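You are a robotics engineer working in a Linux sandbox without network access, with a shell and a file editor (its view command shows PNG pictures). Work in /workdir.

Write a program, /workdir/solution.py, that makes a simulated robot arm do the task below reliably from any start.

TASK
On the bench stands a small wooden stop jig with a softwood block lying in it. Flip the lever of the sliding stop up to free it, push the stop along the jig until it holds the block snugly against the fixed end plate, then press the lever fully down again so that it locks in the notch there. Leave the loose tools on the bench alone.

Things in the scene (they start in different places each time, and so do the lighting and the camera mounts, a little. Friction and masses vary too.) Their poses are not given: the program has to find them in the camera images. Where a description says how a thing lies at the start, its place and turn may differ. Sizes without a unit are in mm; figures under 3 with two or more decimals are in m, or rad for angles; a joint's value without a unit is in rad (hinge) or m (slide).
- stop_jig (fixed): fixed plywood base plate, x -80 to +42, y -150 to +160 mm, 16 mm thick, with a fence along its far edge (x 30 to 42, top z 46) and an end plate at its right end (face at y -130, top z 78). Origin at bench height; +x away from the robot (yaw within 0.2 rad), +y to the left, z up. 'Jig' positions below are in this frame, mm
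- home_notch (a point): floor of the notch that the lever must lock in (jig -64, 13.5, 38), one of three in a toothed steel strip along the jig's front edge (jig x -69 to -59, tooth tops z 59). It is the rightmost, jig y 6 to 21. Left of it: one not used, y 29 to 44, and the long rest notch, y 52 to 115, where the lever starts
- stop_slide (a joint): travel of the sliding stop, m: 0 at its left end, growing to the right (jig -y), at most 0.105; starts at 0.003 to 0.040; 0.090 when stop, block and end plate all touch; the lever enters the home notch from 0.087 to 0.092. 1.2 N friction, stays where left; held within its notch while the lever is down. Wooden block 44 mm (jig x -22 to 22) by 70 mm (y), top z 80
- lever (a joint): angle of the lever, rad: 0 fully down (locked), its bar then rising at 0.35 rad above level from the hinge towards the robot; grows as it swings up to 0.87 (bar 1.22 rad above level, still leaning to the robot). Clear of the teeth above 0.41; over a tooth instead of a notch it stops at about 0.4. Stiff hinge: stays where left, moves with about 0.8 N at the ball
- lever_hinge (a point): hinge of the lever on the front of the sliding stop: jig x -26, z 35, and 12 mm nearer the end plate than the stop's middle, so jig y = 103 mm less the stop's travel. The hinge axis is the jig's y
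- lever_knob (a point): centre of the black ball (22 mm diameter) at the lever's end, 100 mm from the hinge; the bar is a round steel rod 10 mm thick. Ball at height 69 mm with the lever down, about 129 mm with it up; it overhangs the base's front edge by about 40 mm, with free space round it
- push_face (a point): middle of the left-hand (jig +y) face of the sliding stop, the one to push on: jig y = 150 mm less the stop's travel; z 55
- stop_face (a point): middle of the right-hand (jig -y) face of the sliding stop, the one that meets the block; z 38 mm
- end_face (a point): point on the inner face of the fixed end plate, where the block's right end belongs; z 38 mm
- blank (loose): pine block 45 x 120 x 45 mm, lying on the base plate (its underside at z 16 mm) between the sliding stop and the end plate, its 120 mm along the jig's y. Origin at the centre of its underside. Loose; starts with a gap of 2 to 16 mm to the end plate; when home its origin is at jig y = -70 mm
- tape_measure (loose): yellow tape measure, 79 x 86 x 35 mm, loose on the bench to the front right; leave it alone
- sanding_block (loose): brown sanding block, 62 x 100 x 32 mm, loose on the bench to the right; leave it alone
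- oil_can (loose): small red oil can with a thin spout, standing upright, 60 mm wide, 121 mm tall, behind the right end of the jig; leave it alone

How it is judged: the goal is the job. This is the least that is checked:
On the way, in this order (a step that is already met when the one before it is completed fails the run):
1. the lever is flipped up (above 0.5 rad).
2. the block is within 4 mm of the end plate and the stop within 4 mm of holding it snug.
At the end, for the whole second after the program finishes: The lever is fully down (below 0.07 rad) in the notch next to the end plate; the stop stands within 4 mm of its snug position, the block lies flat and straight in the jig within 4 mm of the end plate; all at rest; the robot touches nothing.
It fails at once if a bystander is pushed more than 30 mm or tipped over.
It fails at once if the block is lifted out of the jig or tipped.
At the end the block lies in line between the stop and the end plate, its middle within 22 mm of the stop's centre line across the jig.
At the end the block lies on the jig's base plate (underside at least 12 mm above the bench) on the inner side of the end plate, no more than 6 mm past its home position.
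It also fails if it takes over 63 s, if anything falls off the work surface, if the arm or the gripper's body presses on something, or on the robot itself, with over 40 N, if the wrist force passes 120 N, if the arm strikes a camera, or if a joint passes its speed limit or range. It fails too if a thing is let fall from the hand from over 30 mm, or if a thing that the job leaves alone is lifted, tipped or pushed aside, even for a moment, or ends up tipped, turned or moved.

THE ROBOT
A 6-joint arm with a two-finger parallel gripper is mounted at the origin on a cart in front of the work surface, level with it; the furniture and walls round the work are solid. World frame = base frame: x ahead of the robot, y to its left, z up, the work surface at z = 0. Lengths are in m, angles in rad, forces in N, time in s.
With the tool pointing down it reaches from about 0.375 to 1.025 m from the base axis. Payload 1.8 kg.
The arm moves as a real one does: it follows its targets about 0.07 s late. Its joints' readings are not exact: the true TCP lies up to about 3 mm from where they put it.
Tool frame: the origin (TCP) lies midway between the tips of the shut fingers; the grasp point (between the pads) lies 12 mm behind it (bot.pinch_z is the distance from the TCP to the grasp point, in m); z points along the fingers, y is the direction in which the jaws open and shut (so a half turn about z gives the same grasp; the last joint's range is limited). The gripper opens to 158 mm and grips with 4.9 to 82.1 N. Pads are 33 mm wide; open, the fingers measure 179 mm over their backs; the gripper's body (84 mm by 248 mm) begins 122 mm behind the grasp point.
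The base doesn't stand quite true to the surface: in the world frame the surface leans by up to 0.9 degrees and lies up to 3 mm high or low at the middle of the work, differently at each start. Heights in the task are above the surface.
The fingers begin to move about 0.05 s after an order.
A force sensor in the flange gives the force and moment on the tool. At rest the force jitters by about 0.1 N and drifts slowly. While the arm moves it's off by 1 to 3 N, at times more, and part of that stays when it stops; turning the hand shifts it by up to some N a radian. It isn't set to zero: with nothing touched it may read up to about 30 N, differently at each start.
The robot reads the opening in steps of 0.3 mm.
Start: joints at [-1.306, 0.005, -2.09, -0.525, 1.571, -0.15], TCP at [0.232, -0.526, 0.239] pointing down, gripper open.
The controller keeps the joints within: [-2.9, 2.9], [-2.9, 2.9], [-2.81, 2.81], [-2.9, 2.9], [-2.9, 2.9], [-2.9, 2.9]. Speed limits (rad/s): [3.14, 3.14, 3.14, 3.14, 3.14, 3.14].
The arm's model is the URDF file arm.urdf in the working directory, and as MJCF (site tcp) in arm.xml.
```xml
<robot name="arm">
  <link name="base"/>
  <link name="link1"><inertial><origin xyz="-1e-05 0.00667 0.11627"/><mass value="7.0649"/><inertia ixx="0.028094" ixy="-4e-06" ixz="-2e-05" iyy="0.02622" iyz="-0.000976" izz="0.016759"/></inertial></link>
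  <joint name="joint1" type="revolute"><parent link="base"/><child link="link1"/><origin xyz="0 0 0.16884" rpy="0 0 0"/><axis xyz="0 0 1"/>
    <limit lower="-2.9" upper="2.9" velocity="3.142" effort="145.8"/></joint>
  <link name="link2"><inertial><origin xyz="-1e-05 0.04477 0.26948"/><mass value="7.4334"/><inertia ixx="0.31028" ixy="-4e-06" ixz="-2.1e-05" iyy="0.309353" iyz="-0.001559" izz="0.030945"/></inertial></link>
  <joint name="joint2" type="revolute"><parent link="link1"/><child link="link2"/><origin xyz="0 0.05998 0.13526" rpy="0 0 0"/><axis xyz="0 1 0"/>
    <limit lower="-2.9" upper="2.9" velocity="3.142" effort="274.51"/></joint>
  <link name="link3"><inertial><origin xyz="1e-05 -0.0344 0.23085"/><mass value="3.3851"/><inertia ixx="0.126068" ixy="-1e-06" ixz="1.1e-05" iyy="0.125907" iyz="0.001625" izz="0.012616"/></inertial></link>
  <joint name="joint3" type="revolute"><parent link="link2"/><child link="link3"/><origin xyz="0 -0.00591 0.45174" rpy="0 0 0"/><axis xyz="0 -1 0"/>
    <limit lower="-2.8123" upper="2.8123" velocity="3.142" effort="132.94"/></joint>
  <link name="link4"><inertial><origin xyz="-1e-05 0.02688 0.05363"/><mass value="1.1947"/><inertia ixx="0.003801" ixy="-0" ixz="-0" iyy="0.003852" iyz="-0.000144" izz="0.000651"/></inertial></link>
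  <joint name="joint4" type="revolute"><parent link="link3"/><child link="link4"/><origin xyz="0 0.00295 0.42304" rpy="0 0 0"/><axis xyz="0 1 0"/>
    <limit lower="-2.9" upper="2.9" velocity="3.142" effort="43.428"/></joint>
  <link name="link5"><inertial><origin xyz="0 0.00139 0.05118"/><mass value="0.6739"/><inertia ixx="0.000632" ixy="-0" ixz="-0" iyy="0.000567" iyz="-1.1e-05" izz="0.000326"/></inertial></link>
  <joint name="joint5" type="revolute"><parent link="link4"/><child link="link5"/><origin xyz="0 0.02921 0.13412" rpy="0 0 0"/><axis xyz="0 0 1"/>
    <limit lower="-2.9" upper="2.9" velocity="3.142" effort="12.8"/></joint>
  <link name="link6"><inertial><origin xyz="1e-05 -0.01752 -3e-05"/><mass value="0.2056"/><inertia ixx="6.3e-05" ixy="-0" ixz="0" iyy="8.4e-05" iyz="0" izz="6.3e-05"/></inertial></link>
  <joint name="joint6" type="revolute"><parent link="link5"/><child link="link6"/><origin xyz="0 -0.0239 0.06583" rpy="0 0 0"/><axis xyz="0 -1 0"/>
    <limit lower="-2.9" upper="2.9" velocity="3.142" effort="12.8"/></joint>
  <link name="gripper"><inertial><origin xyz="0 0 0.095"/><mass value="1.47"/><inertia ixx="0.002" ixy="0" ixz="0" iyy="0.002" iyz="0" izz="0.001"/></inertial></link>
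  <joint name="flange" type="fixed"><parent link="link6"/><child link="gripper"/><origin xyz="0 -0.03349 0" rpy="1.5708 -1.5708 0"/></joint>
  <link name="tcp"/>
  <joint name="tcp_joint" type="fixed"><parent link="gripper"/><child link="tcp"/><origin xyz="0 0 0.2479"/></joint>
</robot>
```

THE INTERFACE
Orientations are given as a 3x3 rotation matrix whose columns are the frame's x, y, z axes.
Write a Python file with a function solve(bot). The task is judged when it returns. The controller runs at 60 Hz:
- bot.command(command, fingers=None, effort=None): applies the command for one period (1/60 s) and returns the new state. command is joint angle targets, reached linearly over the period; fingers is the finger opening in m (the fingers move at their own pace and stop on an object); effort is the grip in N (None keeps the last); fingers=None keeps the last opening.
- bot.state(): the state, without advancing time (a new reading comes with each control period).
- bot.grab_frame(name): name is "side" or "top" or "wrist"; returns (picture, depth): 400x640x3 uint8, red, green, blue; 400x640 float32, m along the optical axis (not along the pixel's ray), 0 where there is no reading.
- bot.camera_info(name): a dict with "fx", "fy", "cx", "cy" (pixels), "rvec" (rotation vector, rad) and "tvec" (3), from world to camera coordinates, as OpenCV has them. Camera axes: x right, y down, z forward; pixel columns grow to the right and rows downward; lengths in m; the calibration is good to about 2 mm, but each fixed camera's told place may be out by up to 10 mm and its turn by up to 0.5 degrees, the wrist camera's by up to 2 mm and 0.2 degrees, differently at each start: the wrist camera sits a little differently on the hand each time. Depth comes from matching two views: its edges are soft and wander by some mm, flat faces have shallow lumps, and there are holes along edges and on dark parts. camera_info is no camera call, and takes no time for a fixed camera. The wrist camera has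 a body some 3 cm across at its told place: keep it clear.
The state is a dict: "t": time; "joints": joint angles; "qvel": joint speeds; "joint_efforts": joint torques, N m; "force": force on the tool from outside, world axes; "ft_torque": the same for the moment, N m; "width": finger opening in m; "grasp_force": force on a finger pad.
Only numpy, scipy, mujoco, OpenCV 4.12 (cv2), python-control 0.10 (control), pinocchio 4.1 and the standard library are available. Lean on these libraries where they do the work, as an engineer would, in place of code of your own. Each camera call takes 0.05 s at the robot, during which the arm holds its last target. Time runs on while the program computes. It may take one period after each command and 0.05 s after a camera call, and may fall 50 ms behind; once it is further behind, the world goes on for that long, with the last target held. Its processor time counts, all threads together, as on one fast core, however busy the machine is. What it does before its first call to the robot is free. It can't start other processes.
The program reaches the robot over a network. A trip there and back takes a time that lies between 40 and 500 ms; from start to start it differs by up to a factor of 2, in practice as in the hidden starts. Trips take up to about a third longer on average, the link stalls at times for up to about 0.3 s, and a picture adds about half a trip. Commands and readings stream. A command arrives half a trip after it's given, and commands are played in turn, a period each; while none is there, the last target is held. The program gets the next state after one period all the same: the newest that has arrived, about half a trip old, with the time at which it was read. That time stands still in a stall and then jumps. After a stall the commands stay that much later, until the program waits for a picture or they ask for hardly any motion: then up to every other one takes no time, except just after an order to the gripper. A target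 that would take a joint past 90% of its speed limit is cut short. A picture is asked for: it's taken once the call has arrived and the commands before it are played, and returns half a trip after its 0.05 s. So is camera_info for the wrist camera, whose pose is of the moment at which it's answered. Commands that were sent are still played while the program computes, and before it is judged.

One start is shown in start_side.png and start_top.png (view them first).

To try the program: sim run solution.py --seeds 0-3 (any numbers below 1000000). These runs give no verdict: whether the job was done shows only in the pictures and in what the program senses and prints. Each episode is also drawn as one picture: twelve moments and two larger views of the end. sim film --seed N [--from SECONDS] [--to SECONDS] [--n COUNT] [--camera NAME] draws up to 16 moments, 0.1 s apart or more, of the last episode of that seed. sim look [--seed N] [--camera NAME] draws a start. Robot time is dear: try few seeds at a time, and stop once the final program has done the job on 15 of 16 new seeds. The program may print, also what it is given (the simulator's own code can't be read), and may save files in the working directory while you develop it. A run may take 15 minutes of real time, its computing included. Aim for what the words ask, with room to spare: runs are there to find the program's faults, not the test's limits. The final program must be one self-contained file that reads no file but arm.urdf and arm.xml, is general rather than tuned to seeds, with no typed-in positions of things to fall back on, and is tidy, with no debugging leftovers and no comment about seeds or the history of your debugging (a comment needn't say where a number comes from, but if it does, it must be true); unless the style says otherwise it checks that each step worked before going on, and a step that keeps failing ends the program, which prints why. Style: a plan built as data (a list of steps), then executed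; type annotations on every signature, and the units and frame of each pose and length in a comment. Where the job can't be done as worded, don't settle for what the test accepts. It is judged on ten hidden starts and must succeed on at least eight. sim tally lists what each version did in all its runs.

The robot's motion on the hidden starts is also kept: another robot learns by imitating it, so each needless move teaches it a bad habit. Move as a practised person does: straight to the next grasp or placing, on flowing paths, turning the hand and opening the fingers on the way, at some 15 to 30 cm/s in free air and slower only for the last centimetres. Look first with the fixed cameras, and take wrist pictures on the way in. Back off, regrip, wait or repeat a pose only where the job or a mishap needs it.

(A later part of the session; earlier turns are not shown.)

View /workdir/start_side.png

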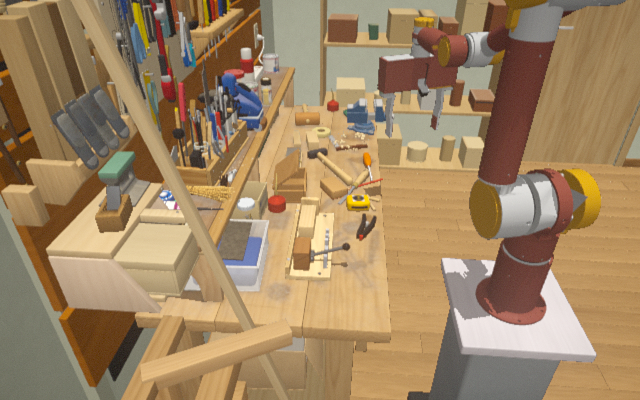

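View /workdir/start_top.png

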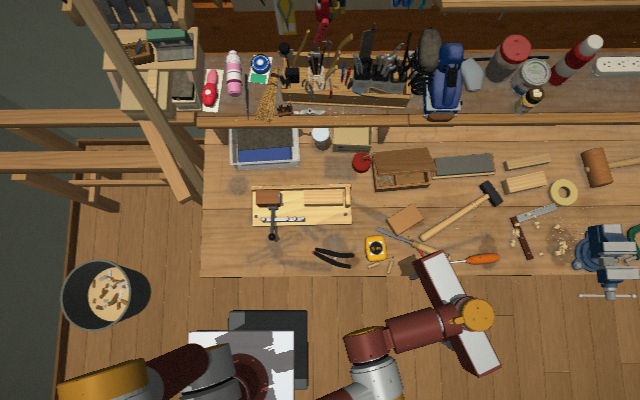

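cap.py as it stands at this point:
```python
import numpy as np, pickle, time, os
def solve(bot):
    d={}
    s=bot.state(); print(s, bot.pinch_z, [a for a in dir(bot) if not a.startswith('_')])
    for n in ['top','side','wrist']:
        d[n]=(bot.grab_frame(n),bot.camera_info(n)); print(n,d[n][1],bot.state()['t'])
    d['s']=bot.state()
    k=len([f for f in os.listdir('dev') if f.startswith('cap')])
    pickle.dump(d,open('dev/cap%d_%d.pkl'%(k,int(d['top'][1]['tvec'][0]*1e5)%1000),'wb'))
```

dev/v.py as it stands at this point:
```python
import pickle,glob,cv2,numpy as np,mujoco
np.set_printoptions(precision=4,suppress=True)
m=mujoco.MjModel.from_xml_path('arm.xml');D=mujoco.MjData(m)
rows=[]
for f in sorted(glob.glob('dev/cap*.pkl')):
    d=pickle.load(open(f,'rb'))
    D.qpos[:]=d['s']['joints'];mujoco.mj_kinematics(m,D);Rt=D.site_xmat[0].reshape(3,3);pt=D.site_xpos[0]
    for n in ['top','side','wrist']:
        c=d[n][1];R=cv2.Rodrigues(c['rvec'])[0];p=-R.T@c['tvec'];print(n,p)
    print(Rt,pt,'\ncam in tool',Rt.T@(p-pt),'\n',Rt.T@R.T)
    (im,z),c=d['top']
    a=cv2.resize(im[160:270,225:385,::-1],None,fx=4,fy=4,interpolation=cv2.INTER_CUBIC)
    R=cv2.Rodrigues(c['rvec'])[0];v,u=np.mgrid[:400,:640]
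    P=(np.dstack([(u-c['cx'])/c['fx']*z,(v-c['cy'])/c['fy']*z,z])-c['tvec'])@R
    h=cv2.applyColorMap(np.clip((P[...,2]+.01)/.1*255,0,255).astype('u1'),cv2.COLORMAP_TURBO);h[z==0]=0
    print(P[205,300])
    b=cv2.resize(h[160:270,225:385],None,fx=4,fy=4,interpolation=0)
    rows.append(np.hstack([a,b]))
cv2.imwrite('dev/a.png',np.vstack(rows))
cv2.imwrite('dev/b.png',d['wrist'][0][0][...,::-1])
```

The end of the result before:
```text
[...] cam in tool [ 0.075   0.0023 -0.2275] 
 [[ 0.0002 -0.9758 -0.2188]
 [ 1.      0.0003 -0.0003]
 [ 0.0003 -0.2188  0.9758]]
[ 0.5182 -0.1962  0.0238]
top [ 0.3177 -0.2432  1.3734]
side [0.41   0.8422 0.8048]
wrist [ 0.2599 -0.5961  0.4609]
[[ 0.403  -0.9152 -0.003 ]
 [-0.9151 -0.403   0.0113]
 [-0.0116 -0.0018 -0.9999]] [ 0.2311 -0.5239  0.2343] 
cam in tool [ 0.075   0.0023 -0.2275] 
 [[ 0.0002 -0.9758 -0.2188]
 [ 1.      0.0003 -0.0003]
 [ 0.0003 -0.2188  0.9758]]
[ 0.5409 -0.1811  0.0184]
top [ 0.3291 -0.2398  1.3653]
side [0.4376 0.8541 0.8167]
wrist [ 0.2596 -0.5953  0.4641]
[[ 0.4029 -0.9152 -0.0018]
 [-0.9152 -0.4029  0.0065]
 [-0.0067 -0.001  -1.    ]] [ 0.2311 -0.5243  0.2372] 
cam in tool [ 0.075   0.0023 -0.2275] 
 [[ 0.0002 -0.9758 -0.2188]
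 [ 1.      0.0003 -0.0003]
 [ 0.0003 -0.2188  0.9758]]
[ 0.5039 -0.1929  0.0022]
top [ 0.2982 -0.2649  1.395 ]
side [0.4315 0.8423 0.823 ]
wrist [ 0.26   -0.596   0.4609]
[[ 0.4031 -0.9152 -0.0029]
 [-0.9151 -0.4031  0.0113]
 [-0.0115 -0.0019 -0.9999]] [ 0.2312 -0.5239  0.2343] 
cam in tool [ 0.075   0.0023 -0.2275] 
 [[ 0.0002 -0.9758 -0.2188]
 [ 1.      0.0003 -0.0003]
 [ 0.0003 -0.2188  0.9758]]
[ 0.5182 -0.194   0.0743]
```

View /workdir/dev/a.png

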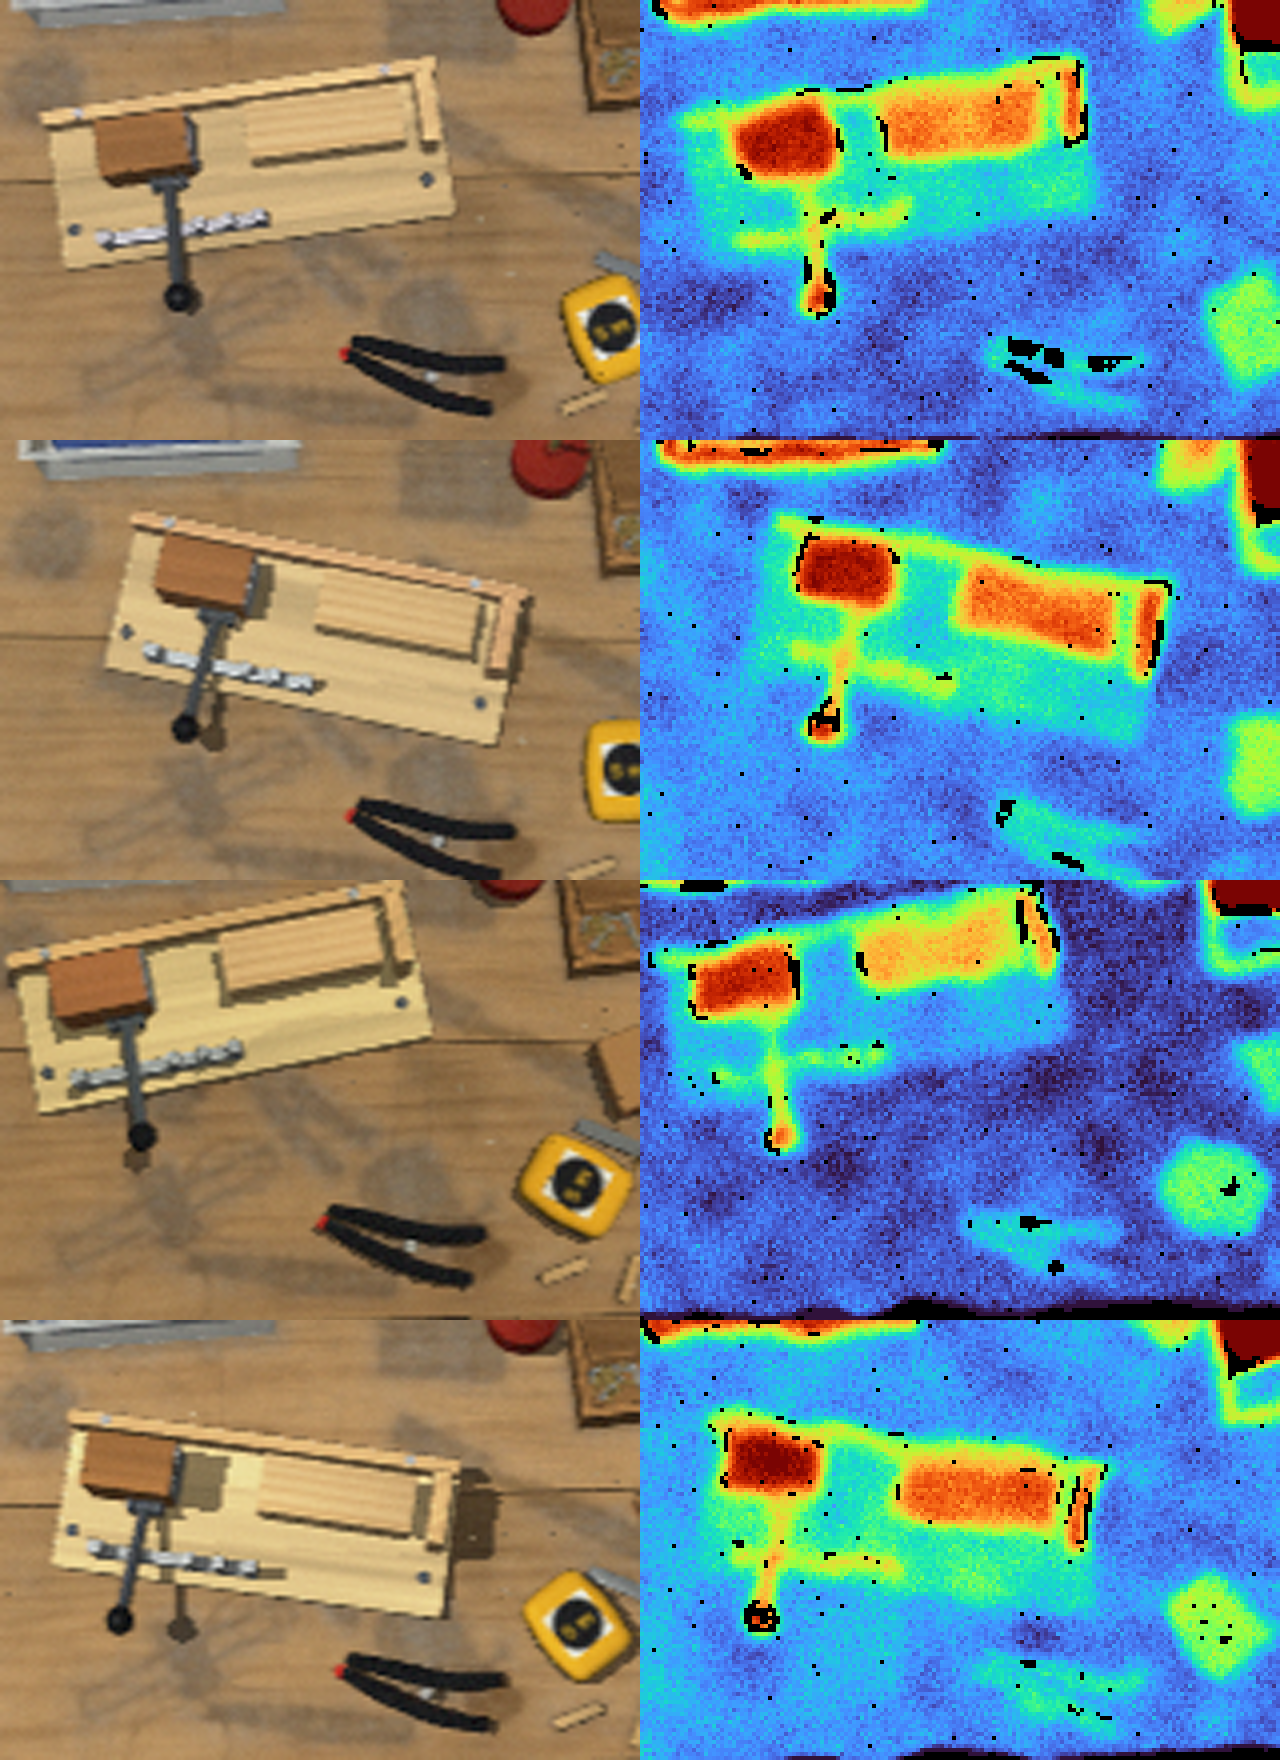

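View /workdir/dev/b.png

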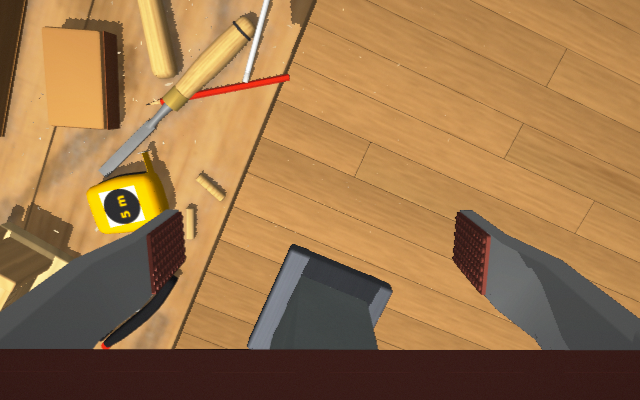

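```bash
cd /workdir; cat > dev/v2.py <<'E'
import pickle,glob,cv2,numpy as np
d=pickle.load(open(sorted(glob.glob('dev/cap*.pkl'))[2],'rb'))
H=np.full((500,650),-.05,'f4')
for n in ['top','side']:
    (im,z),c=d[n]
    R=cv2.Rodrigues(c['rvec'])[0];v,u=np.mgrid[:400,:640]
    P=((np.dstack([(u-c['cx'])/c['fx']*z,(v-c['cy'])/c['fy']*z,z])-c['tvec'])@R)[z>0]
    i=((1.0-P[:,0])/.004).astype(int)*2;j=((.5-P[:,1])/.004).astype(int)*2
    k=(i>=0)&(i<499)&(j>=0)&(j<649)&(P[:,2]<.9)
    for a in(0,1):
      for b in (0,1): np.maximum.at(H,(i[k]+a,j[k]+b),P[k,2])
h=cv2.applyColorMap(np.clip((H+.05)/.65*255,0,255).astype('u1'),cv2.COLORMAP_TURBO)
h=cv2.resize(h,None,fx=2,fy=2,interpolation=0)
for x in np.arange(0.1,1,.1): cv2.putText(h,'- %.1f'%x,(0,int((1-x)*1000)+4),0,.5,(255,255,255))
for y in np.arange(-.7,.5,.1): cv2.putText(h,'|%.1f'%y,(int((.5-y)*1000),990),0,.5,(255,255,255))
cv2.imwrite('dev/a.png',h)
cv2.imwrite('dev/b.png',cv2.resize(d['side'][0][0][120:330,220:440,::-1],None,fx=4,fy=4,interpolation=2))
E
python dev/v2.py
```

View /workdir/dev/a.png

View /workdir/dev/b.png

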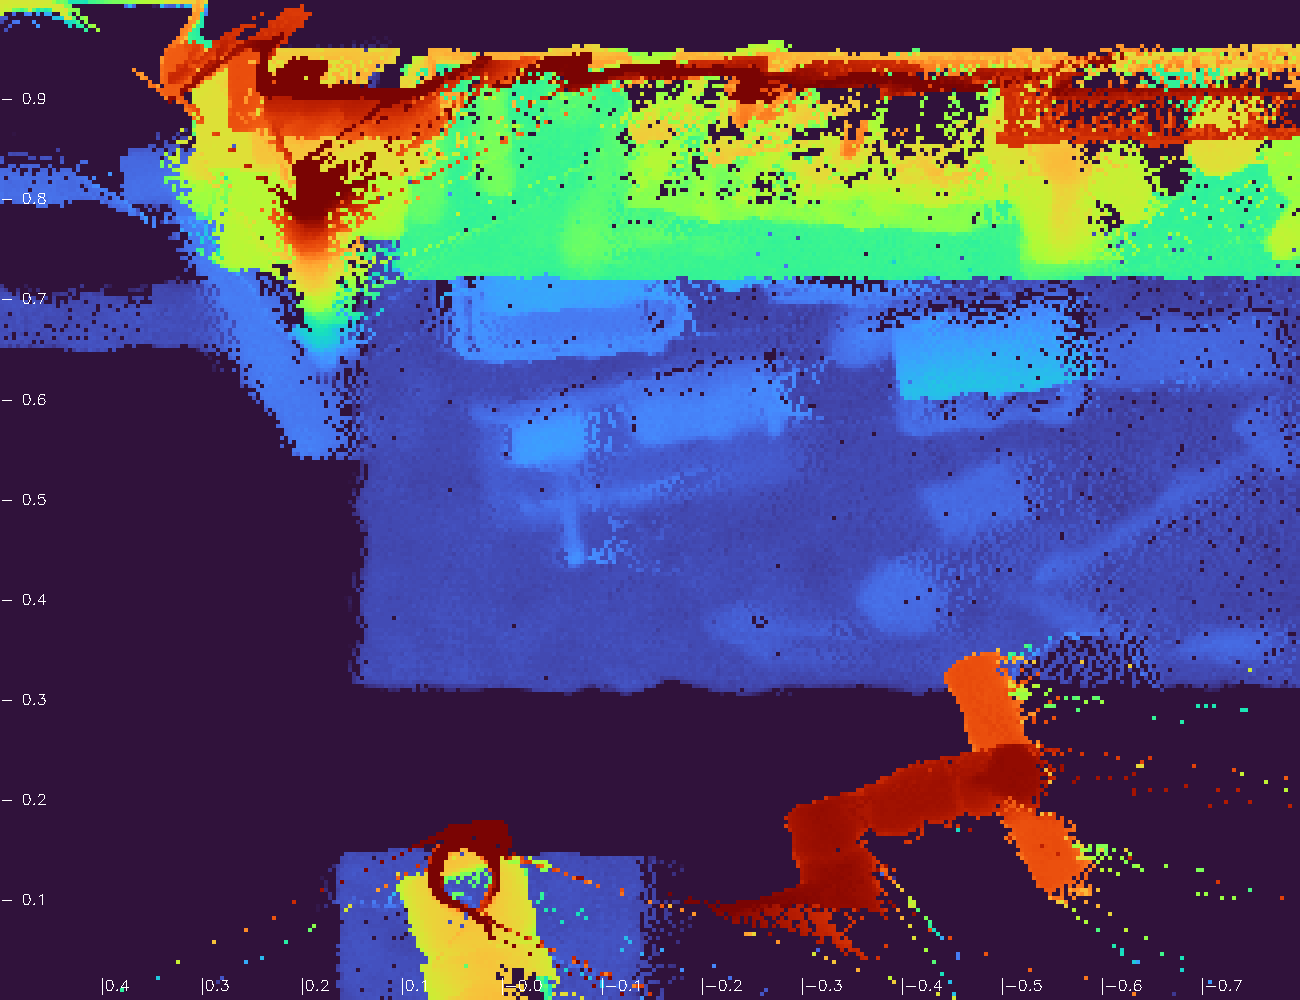

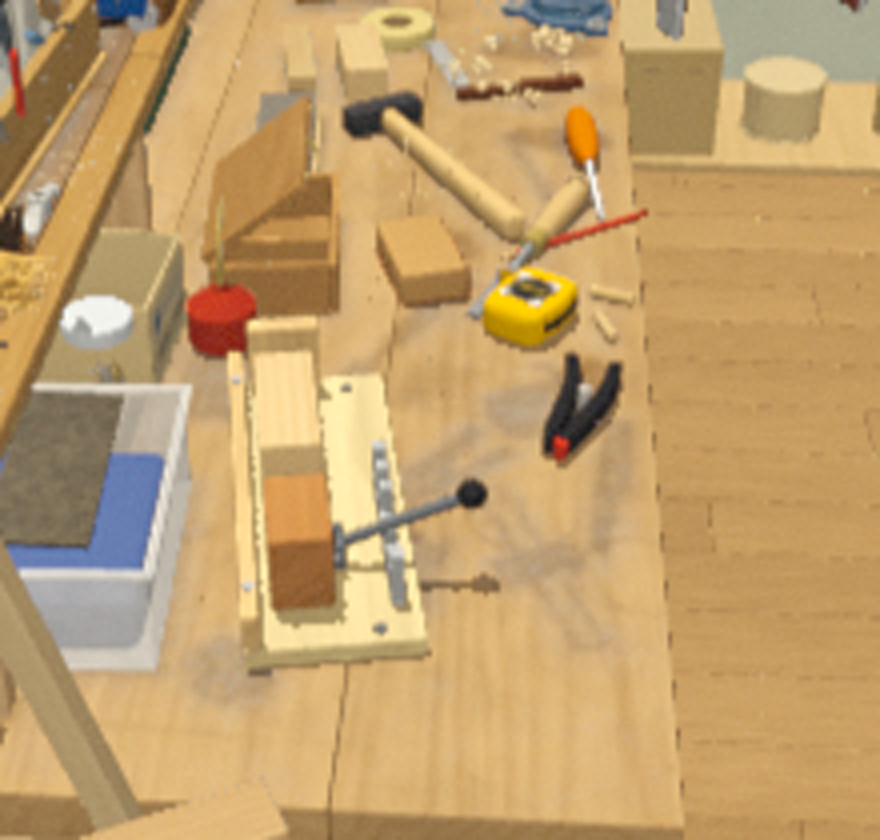

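```bash
cd /workdir; cat > dev/proto.py <<'E'
import numpy as np, cv2, mujoco, pickle, time
from scipy.spatial.transform import Rotation as Rot
DT=1/60
def cloud(z,c,st=1):
    R=cv2.Rodrigues(np.asarray(c['rvec']))[0];v,u=np.mgrid[:400:st,:640:st];z=z[::st,::st]
    return ((np.dstack([(u-c['cx'])/c['fx']*z,(v-c['cy'])/c['fy']*z,z])-c['tvec'])@R)[z>0]
def plane(P):
    Q=P[np.abs(P[:,2])<.04][::5];A=np.c_[Q[:,:2],np.ones(len(Q))];k=np.array([0,0,np.median(Q[:,2])])
    for tol in(.015,.008,.005,.004):
        m=np.abs(A@k-Q[:,2])<tol;k=np.linalg.lstsq(A[m],Q[m,2],rcond=None)[0]
    return k
B=np.array([[-80,42,-150,160,16],[30,42,-150,160,46],[-30,30,-145,-130,78],[-22,22,-121,-1,61],[-22,22,60,130,80],[-69,-59,0,120,45]])/1e3
def coarse(z,c):
    P=cloud(z,c);P=P[(P[:,0]>.25)&(P[:,0]<.9)&(abs(P[:,1])<.7)];k=plane(P);h=P[:,2]-P[:,:2]@k[:2]-k[2]
    r=.004;i=((P[:,0]-.25)/r).astype(int);j=((P[:,1]+.7)/r).astype(int)
    S=np.zeros((164,351),'f4');N=S.copy();np.add.at(S,(i,j),np.clip(h,-.01,.1));np.add.at(N,(i,j),1)
    H=cv2.GaussianBlur(S,(0,0),.8)/(cv2.GaussianBlur(N,(0,0),.8)+1e-3)
    gx,gy=np.mgrid[-36:22,-48:49]*r;best=[]
    for yaw in np.arange(-.24,.25,.03):
        x=np.cos(yaw)*gx+np.sin(yaw)*gy;y=-np.sin(yaw)*gx+np.cos(yaw)*gy
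        T=np.zeros(x.shape,'f4')
        for b in B:T=np.maximum(T,((x>b[0])&(x<b[1])&(y>b[2])&(y<b[3]))*np.float32(b[4]))
        M=((x>-.1)&(x<.052)&(y>-.16)&(y<.175)).astype('f4')
        E=cv2.matchTemplate(H,cv2.GaussianBlur(T,(0,0),1),cv2.TM_SQDIFF,mask=M)/M.sum()
        e,_,(jj,ii),_=cv2.minMaxLoc(E);best.append((np.sqrt(e),.25+(ii+36.5)*r,-.7+(jj+48.5)*r,yaw))
    return min(best),k
m=mujoco.MjModel.from_xml_path('arm.xml');D=mujoco.MjData(m)
def fk(q):
    D.qpos[:]=q;mujoco.mj_kinematics(m,D);return D.site_xpos[0].copy(),D.site_xmat[0].reshape(3,3).copy()
def ik(q,p,yaw):
    R=Rot.from_euler('z',yaw).as_matrix()@np.diag([1,-1,-1.]);J=np.zeros((6,6))
    for _ in range(2):
        p0,R0=fk(q);mujoco.mj_comPos(m,D);mujoco.mj_jacSite(m,D,J[:3],J[3:],0)
        q=q+np.linalg.solve(J,np.r_[p-p0,cv2.Rodrigues(R@R0.T)[0].ravel()])
    return q
def solve(bot):
    log=[];pics=[]
    s=bot.state();q=s['joints'].copy()
    im,z=bot.grab_frame('top');c=bot.camera_info('top');pics.append((im,z,c,s))
    (e,x,y,yaw),k=coarse(z,c);print(e,x,y,yaw,k)
    Rj=Rot.from_euler('z',yaw).as_matrix();W=lambda *a:np.r_[Rj@np.array(a)/1e3+[x,y,0],yaw]
    p,R=fk(q);cur=np.r_[p,np.arctan2(R[1,0],R[0,0])]
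    def go(g,v,f):
        nonlocal q,cur
        n=int(np.linalg.norm(g[:3]-cur[:3])/v/DT)+2;w=np.hanning(20);w/=w.sum()
        T=np.vstack([[cur]*19,np.linspace(cur,g,n),[g]*19]);T=np.array([np.convolve(a,w,'valid') for a in T.T]).T
        for t in T:
            q=ik(q,t[:3],t[3]);log.append((q,t,bot.command(q,f)))
        cur=g
    def hold(n):
        for _ in range(n):log.append((q,cur,bot.command(q)))
    def pic():
        im,z=bot.grab_frame('wrist');s=bot.state();c=bot.camera_info('wrist');pics.append((im,z,c,s,bot.state()))
    go(W(-110,80,170),.28,.05);pic();hold(30);pic()
    go(W(-120,80,110),.1,.05);hold(30);pic()
    go(W(-60,80,200),.15,0);hold(20);pic()
    go(W(0,185,120),.15,0);hold(20);pic()
    go(W(0,90,120),.03,0);hold(20)
    pickle.dump((log,pics,(x,y,yaw)),open('dev/run_%d.pkl'%(int(c['tvec'][0]*1e5)%1000),'wb'))
if __name__=='__main__':
    import glob
    for f in sorted(glob.glob('dev/cap*.pkl')):
        (im,z),c=pickle.load(open(f,'rb'))['top'];t=time.time();print(coarse(z,c),time.time()-t)
E
python dev/proto.py
```

```text
((np.float64(0.010772234647059245), 0.556, -0.16199999999999992, np.float64(0.12)), array([ 0.01692824, -0.00160561, -0.00306534])) 0.15017366409301758
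((np.float64(0.00785193187182243), 0.552, -0.20199999999999996, np.float64(-0.18)), array([-0.00010784,  0.00870501,  0.00868418])) 0.13286638259887695
((np.float64(0.008437840455690054), 0.5760000000000001, -0.1339999999999999, np.float64(0.18)), array([-0.01079459,  0.00612254,  0.00576143])) 0.12908601760864258
((np.float64(0.008664115576134338), 0.536, -0.16199999999999992, np.float64(-0.15)), array([0.00626016, 0.01285589, 0.00937806])) 0.11442828178405762
```

```bash
cd /workdir; cp dev/proto.py cap.py; sim run cap.py --seeds 1-3; ls dev pics; cat > dev/v3.py <<'E'
import sys;sys.path.insert(0,'dev')
from proto import *
import glob
np.set_printoptions(precision=4,suppress=True,linewidth=150)
fs=sorted(glob.glob('dev/run_*.pkl'));rows=[]
for f in fs:
    log,pics,J=pickle.load(open(f,'rb'))
    rows.append(np.hstack([pics[i][0][...,::-1] for i in (1,4,5)]))
    for im,z,c,s,s2 in pics[1:]:
        R=cv2.Rodrigues(c['rvec'])[0];p=-R.T@c['tvec'];pt,Rt=fk(s['joints']);print(s['t'],s2['t'],pt,fk(s2['joints'])[0]-pt,Rt.T@(p-pt))
cv2.imwrite('dev/a.png',np.vstack(rows))
im,z,c,*_=pics[1];R=cv2.Rodrigues(c['rvec'])[0];v,u=np.mgrid[:400,:640]
P=(np.dstack([(u-c['cx'])/c['fx']*z,(v-c['cy'])/c['fy']*z,z])-c['tvec'])@R
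h=cv2.applyColorMap(np.clip((P[...,2]+.01)/.1*255,0,255).astype('u1'),cv2.COLORMAP_TURBO);h[z==0]=0
cv2.imwrite('dev/b.png',cv2.resize(np.vstack([im[...,::-1],h]),None,fx=2,fy=2,interpolation=0))
E
python dev/v3.py; python -c "import matplotlib"
```

View /workdir/dev/a.png

View /workdir/dev/b.png

```text
seed 1: ran (13.89 s, 0.05 s of it while the program computed)
  peaks (forces smoothed over 0.04 s; joint_speed as a share of its limit): {'wrist_N': 3.76, 'joint_speed': 0.2}
  printed:
    0.008437840455690054 0.5760000000000001 -0.1339999999999999 0.18 [-0.01079459  0.00612254  0.00576143]
seed 2: ran (14.02 s, 0.07 s of it while the program computed)
  peaks (forces smoothed over 0.04 s; joint_speed as a share of its limit): {'wrist_N': 3.53, 'joint_speed': 0.21}
  printed:
    0.008664115576134338 0.536 -0.16199999999999992 -0.15 [0.00626016 0.01285589 0.00937806]
seed 3: ran (13.45 s)
  peaks (forces smoothed over 0.04 s; joint_speed as a share of its limit): {'wrist_N': 4.96, 'joint_speed': 0.21}
  printed:
    0.010772234647059245 0.556 -0.16199999999999992 0.12 [ 0.01692824 -0.00160561 -0.00306534]
seed 1 drawn, picture: /workdir/pics/film_7_1.png
seed 2 drawn, picture: /workdir/pics/film_7_2.png
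seed 3 drawn, picture: /workdir/pics/film_7_3.png
3 run
dev:
a.png
b.png
cap0_651.pkl
cap1_564.pkl
cap2_316.pkl
cap3_75.pkl
proto.py
run_316.pkl
run_651.pkl
run_75.pkl
v.py
v2.py

pics:
film_7_1.png
film_7_2.png
film_7_3.png
2.5083 2.6 [ 0.452  -0.0749  0.171 ] [ 0.0007 -0.0002 -0.    ] [ 0.0756  0.0026 -0.2275]
3.2667 3.35 [ 0.4534 -0.0753  0.17  ] [0.0001 0.0003 0.    ] [ 0.0751  0.0021 -0.2275]
4.9833 5.0583 [ 0.4436 -0.0769  0.1095] [-0. -0. -0.] [ 0.075   0.0023 -0.2275]
6.675 6.7667 [ 0.5025 -0.066   0.1999] [0.0002 0.0001 0.0002] [ 0.0751  0.0023 -0.2276]
8.5833 8.6667 [0.5425 0.0485 0.1191] [0.0001 0.     0.0001] [ 0.0751  0.0023 -0.2276]
2.2917 2.3667 [ 0.4352 -0.0952  0.1703] [ 0.0009 -0.0003  0.0003] [ 0.0757  0.0027 -0.2278]
3.0083 3.0917 [ 0.4371 -0.096   0.1699] [ 0. -0.  0.] [ 0.075   0.0023 -0.2275]
4.6833 4.75 [ 0.4273 -0.097   0.1095] [-0. -0. -0.] [ 0.075   0.0023 -0.2275]
6.2917 6.375 [ 0.4866 -0.0898  0.1998] [0.0002 0.0001 0.0002] [ 0.0751  0.0022 -0.2277]
8.1667 8.2333 [0.5335 0.0219 0.1191] [ 0.     -0.0001  0.    ] [ 0.075   0.0024 -0.2275]
2.5917 2.675 [ 0.4376 -0.0662  0.1702] [ 0.0008 -0.0002  0.0003] [ 0.0756  0.0024 -0.2279]
3.3583 3.4333 [ 0.4391 -0.0667  0.17  ] [0.0001 0.0002 0.    ] [ 0.075   0.0021 -0.2275]
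5.1333 5.2083 [ 0.4293 -0.0649  0.1095] [-0. -0. -0.] [ 0.075   0.0024 -0.2275]
6.7917 6.875 [ 0.4884 -0.0739  0.1998] [ 0.0001 -0.      0.0002] [ 0.0751  0.0022 -0.2276]
8.6917 8.775 [0.5634 0.0214 0.1188] [ 0.0004 -0.      0.0003] [ 0.0752  0.0023 -0.2279]
```

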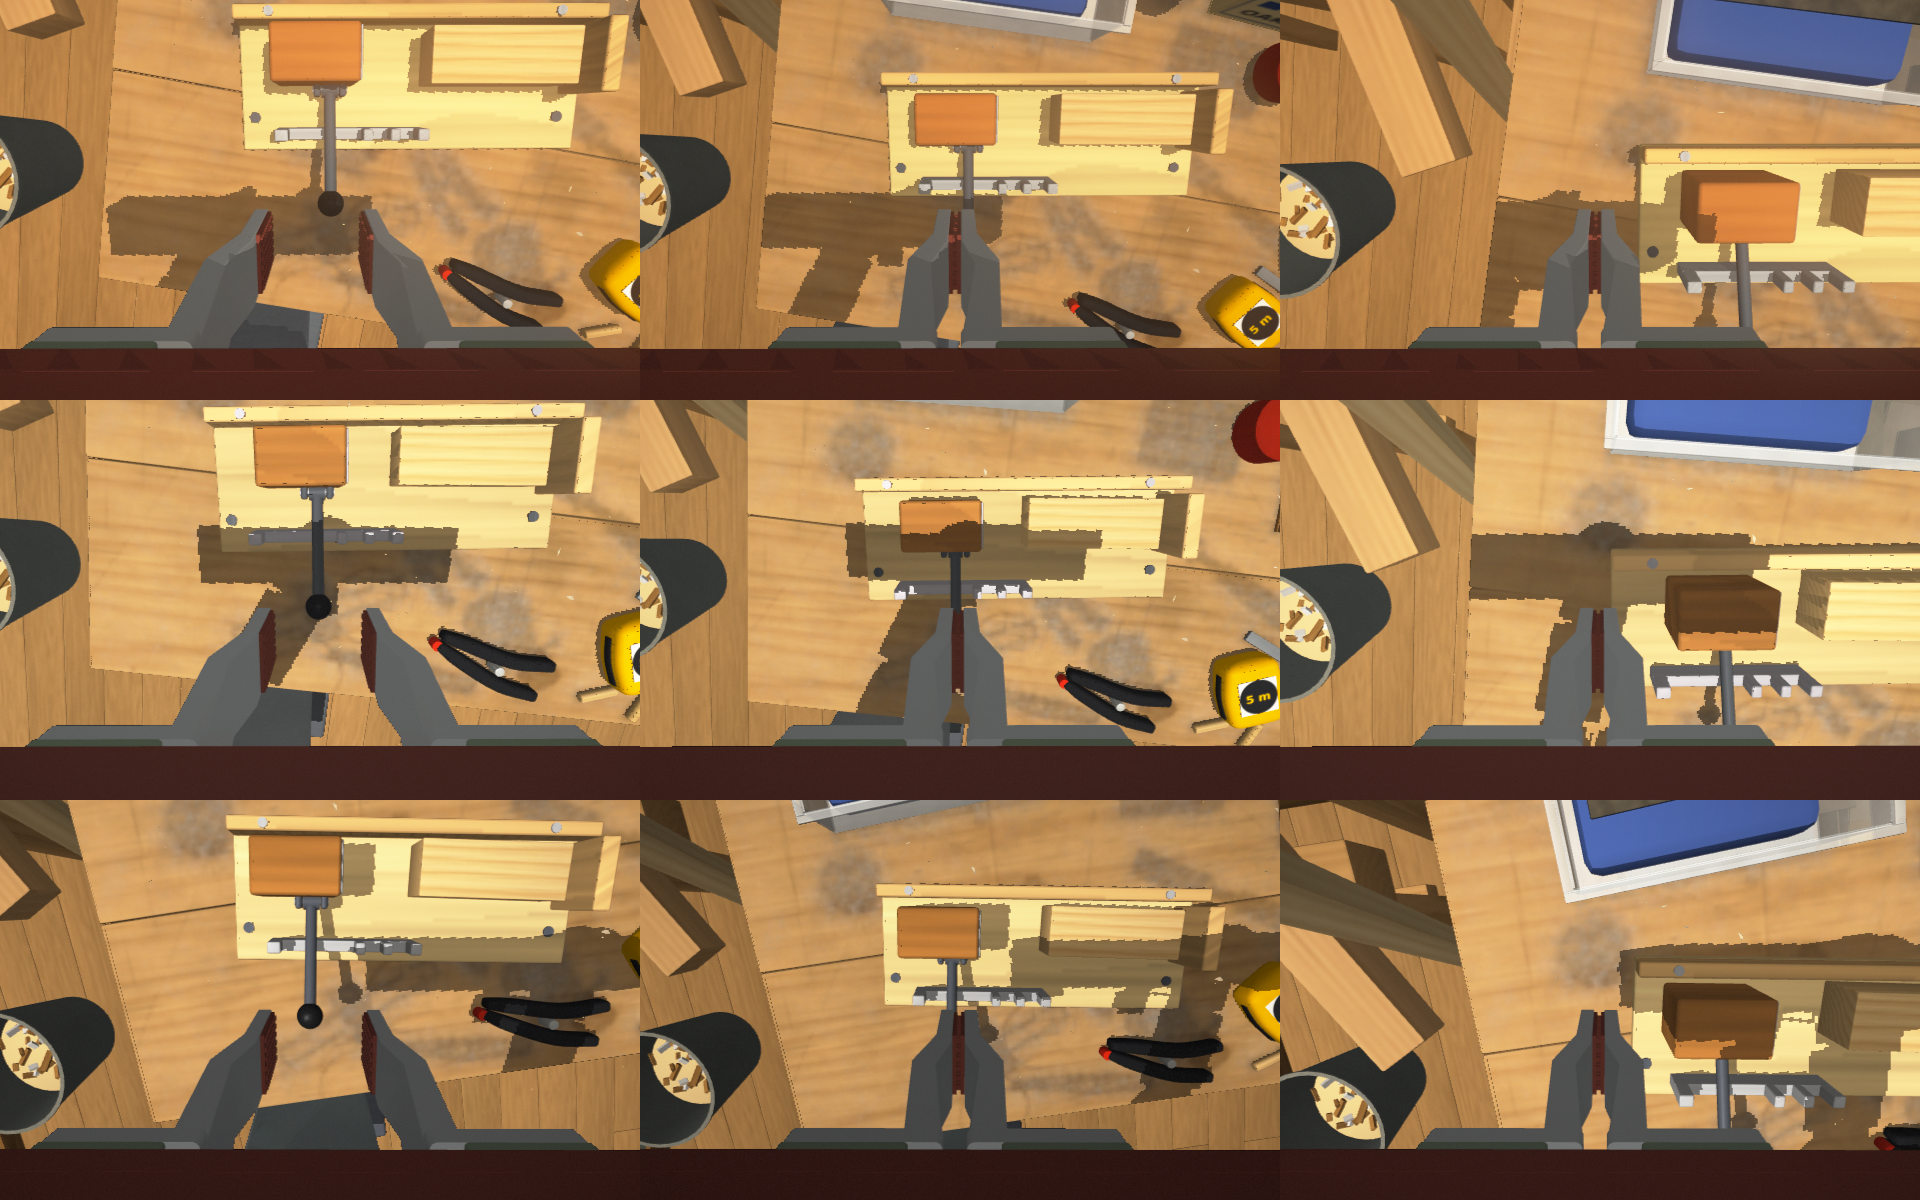

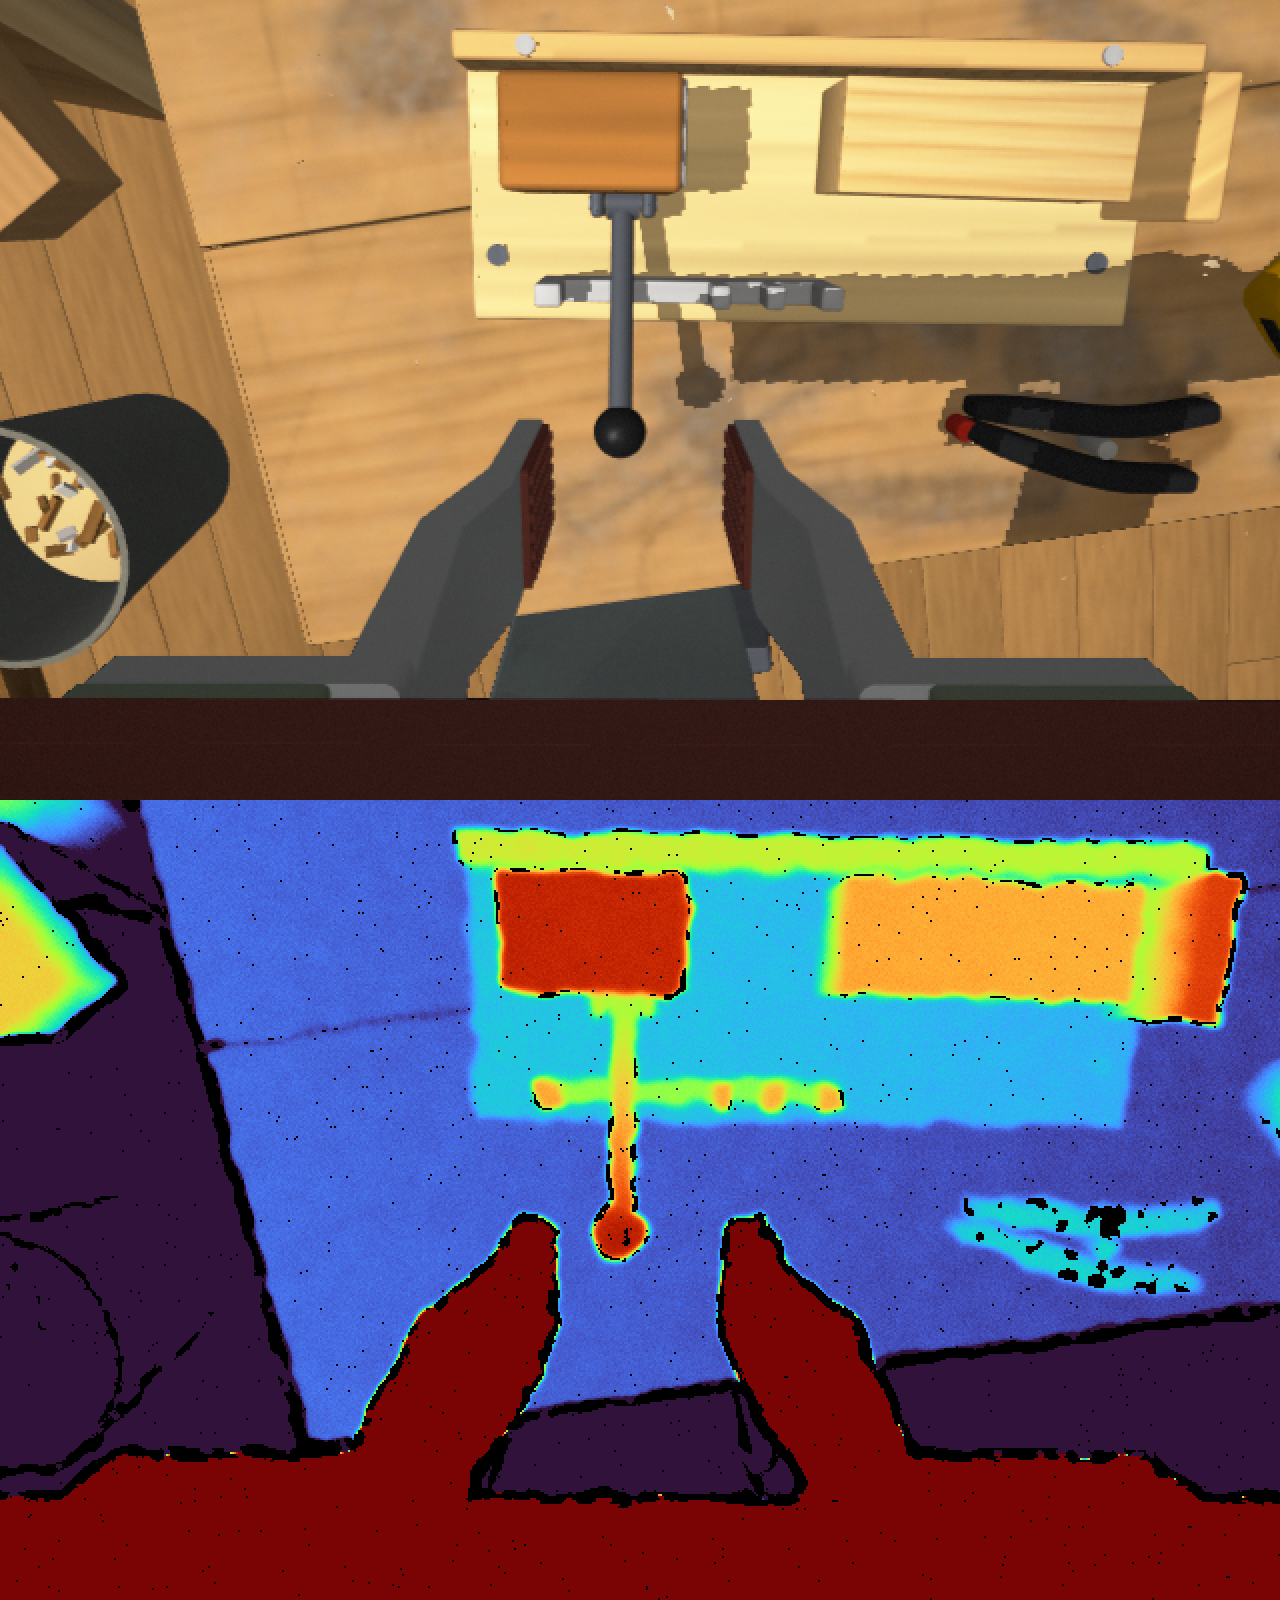

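```bash
cd /workdir; cat > dev/v4.py <<'E'
import sys;sys.path.insert(0,'dev')
from proto import *
import glob, matplotlib;matplotlib.use('Agg');import matplotlib.pyplot as plt
fs=sorted(glob.glob('dev/run_*.pkl'))
fig,ax=plt.subplots(4,3,figsize=(20,16))
for k,f in enumerate(fs):
    log,pics,J=pickle.load(open(f,'rb'))
    t=np.array([l[2]['t'] for l in log]);T=np.array([l[1][:3] for l in log]);P=np.array([fk(l[2]['joints'])[0] for l in log])
    lag=min(range(15),key=lambda n:np.abs(P[20:]-T[20-n:len(T)-n]).mean());print(lag)
    ax[0,k].plot(t[20:],1e3*(P[20:]-T[20-lag:len(T)-lag]));ax[0,k].set_ylim(-6,6);ax[0,k].grid()
    F=np.array([l[2]['force'] for l in log]);ax[1,k].plot(t,F-F[0]);ax[1,k].grid()
    ax[2,k].plot(t,[l[2]['width'] for l in log]);ax[2,k].plot(t,T)
    im,z,c,s,_=pics[4];pt,Rt=fk(s['joints']);Q=(cloud(z,c)-pt)@Rt*1e3;Q=Q[(Q[:,2]<10)&(Q[:,2]>-100)&(abs(Q[:,1])<50)]
    ax[3,k].scatter(Q[:,1],-Q[:,2],c=Q[:,0],s=2);ax[3,k].axis('equal');ax[3,k].grid()
plt.tight_layout();plt.savefig('dev/a.png',dpi=80)
cv2.imwrite('dev/b.png',cv2.resize(im[190:350,250:390,::-1],None,fx=5,fy=5,interpolation=2))
E
python dev/v4.py
```

View /workdir/dev/a.png

View /workdir/pics/film_7_1.png

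```text
10
9
10
```

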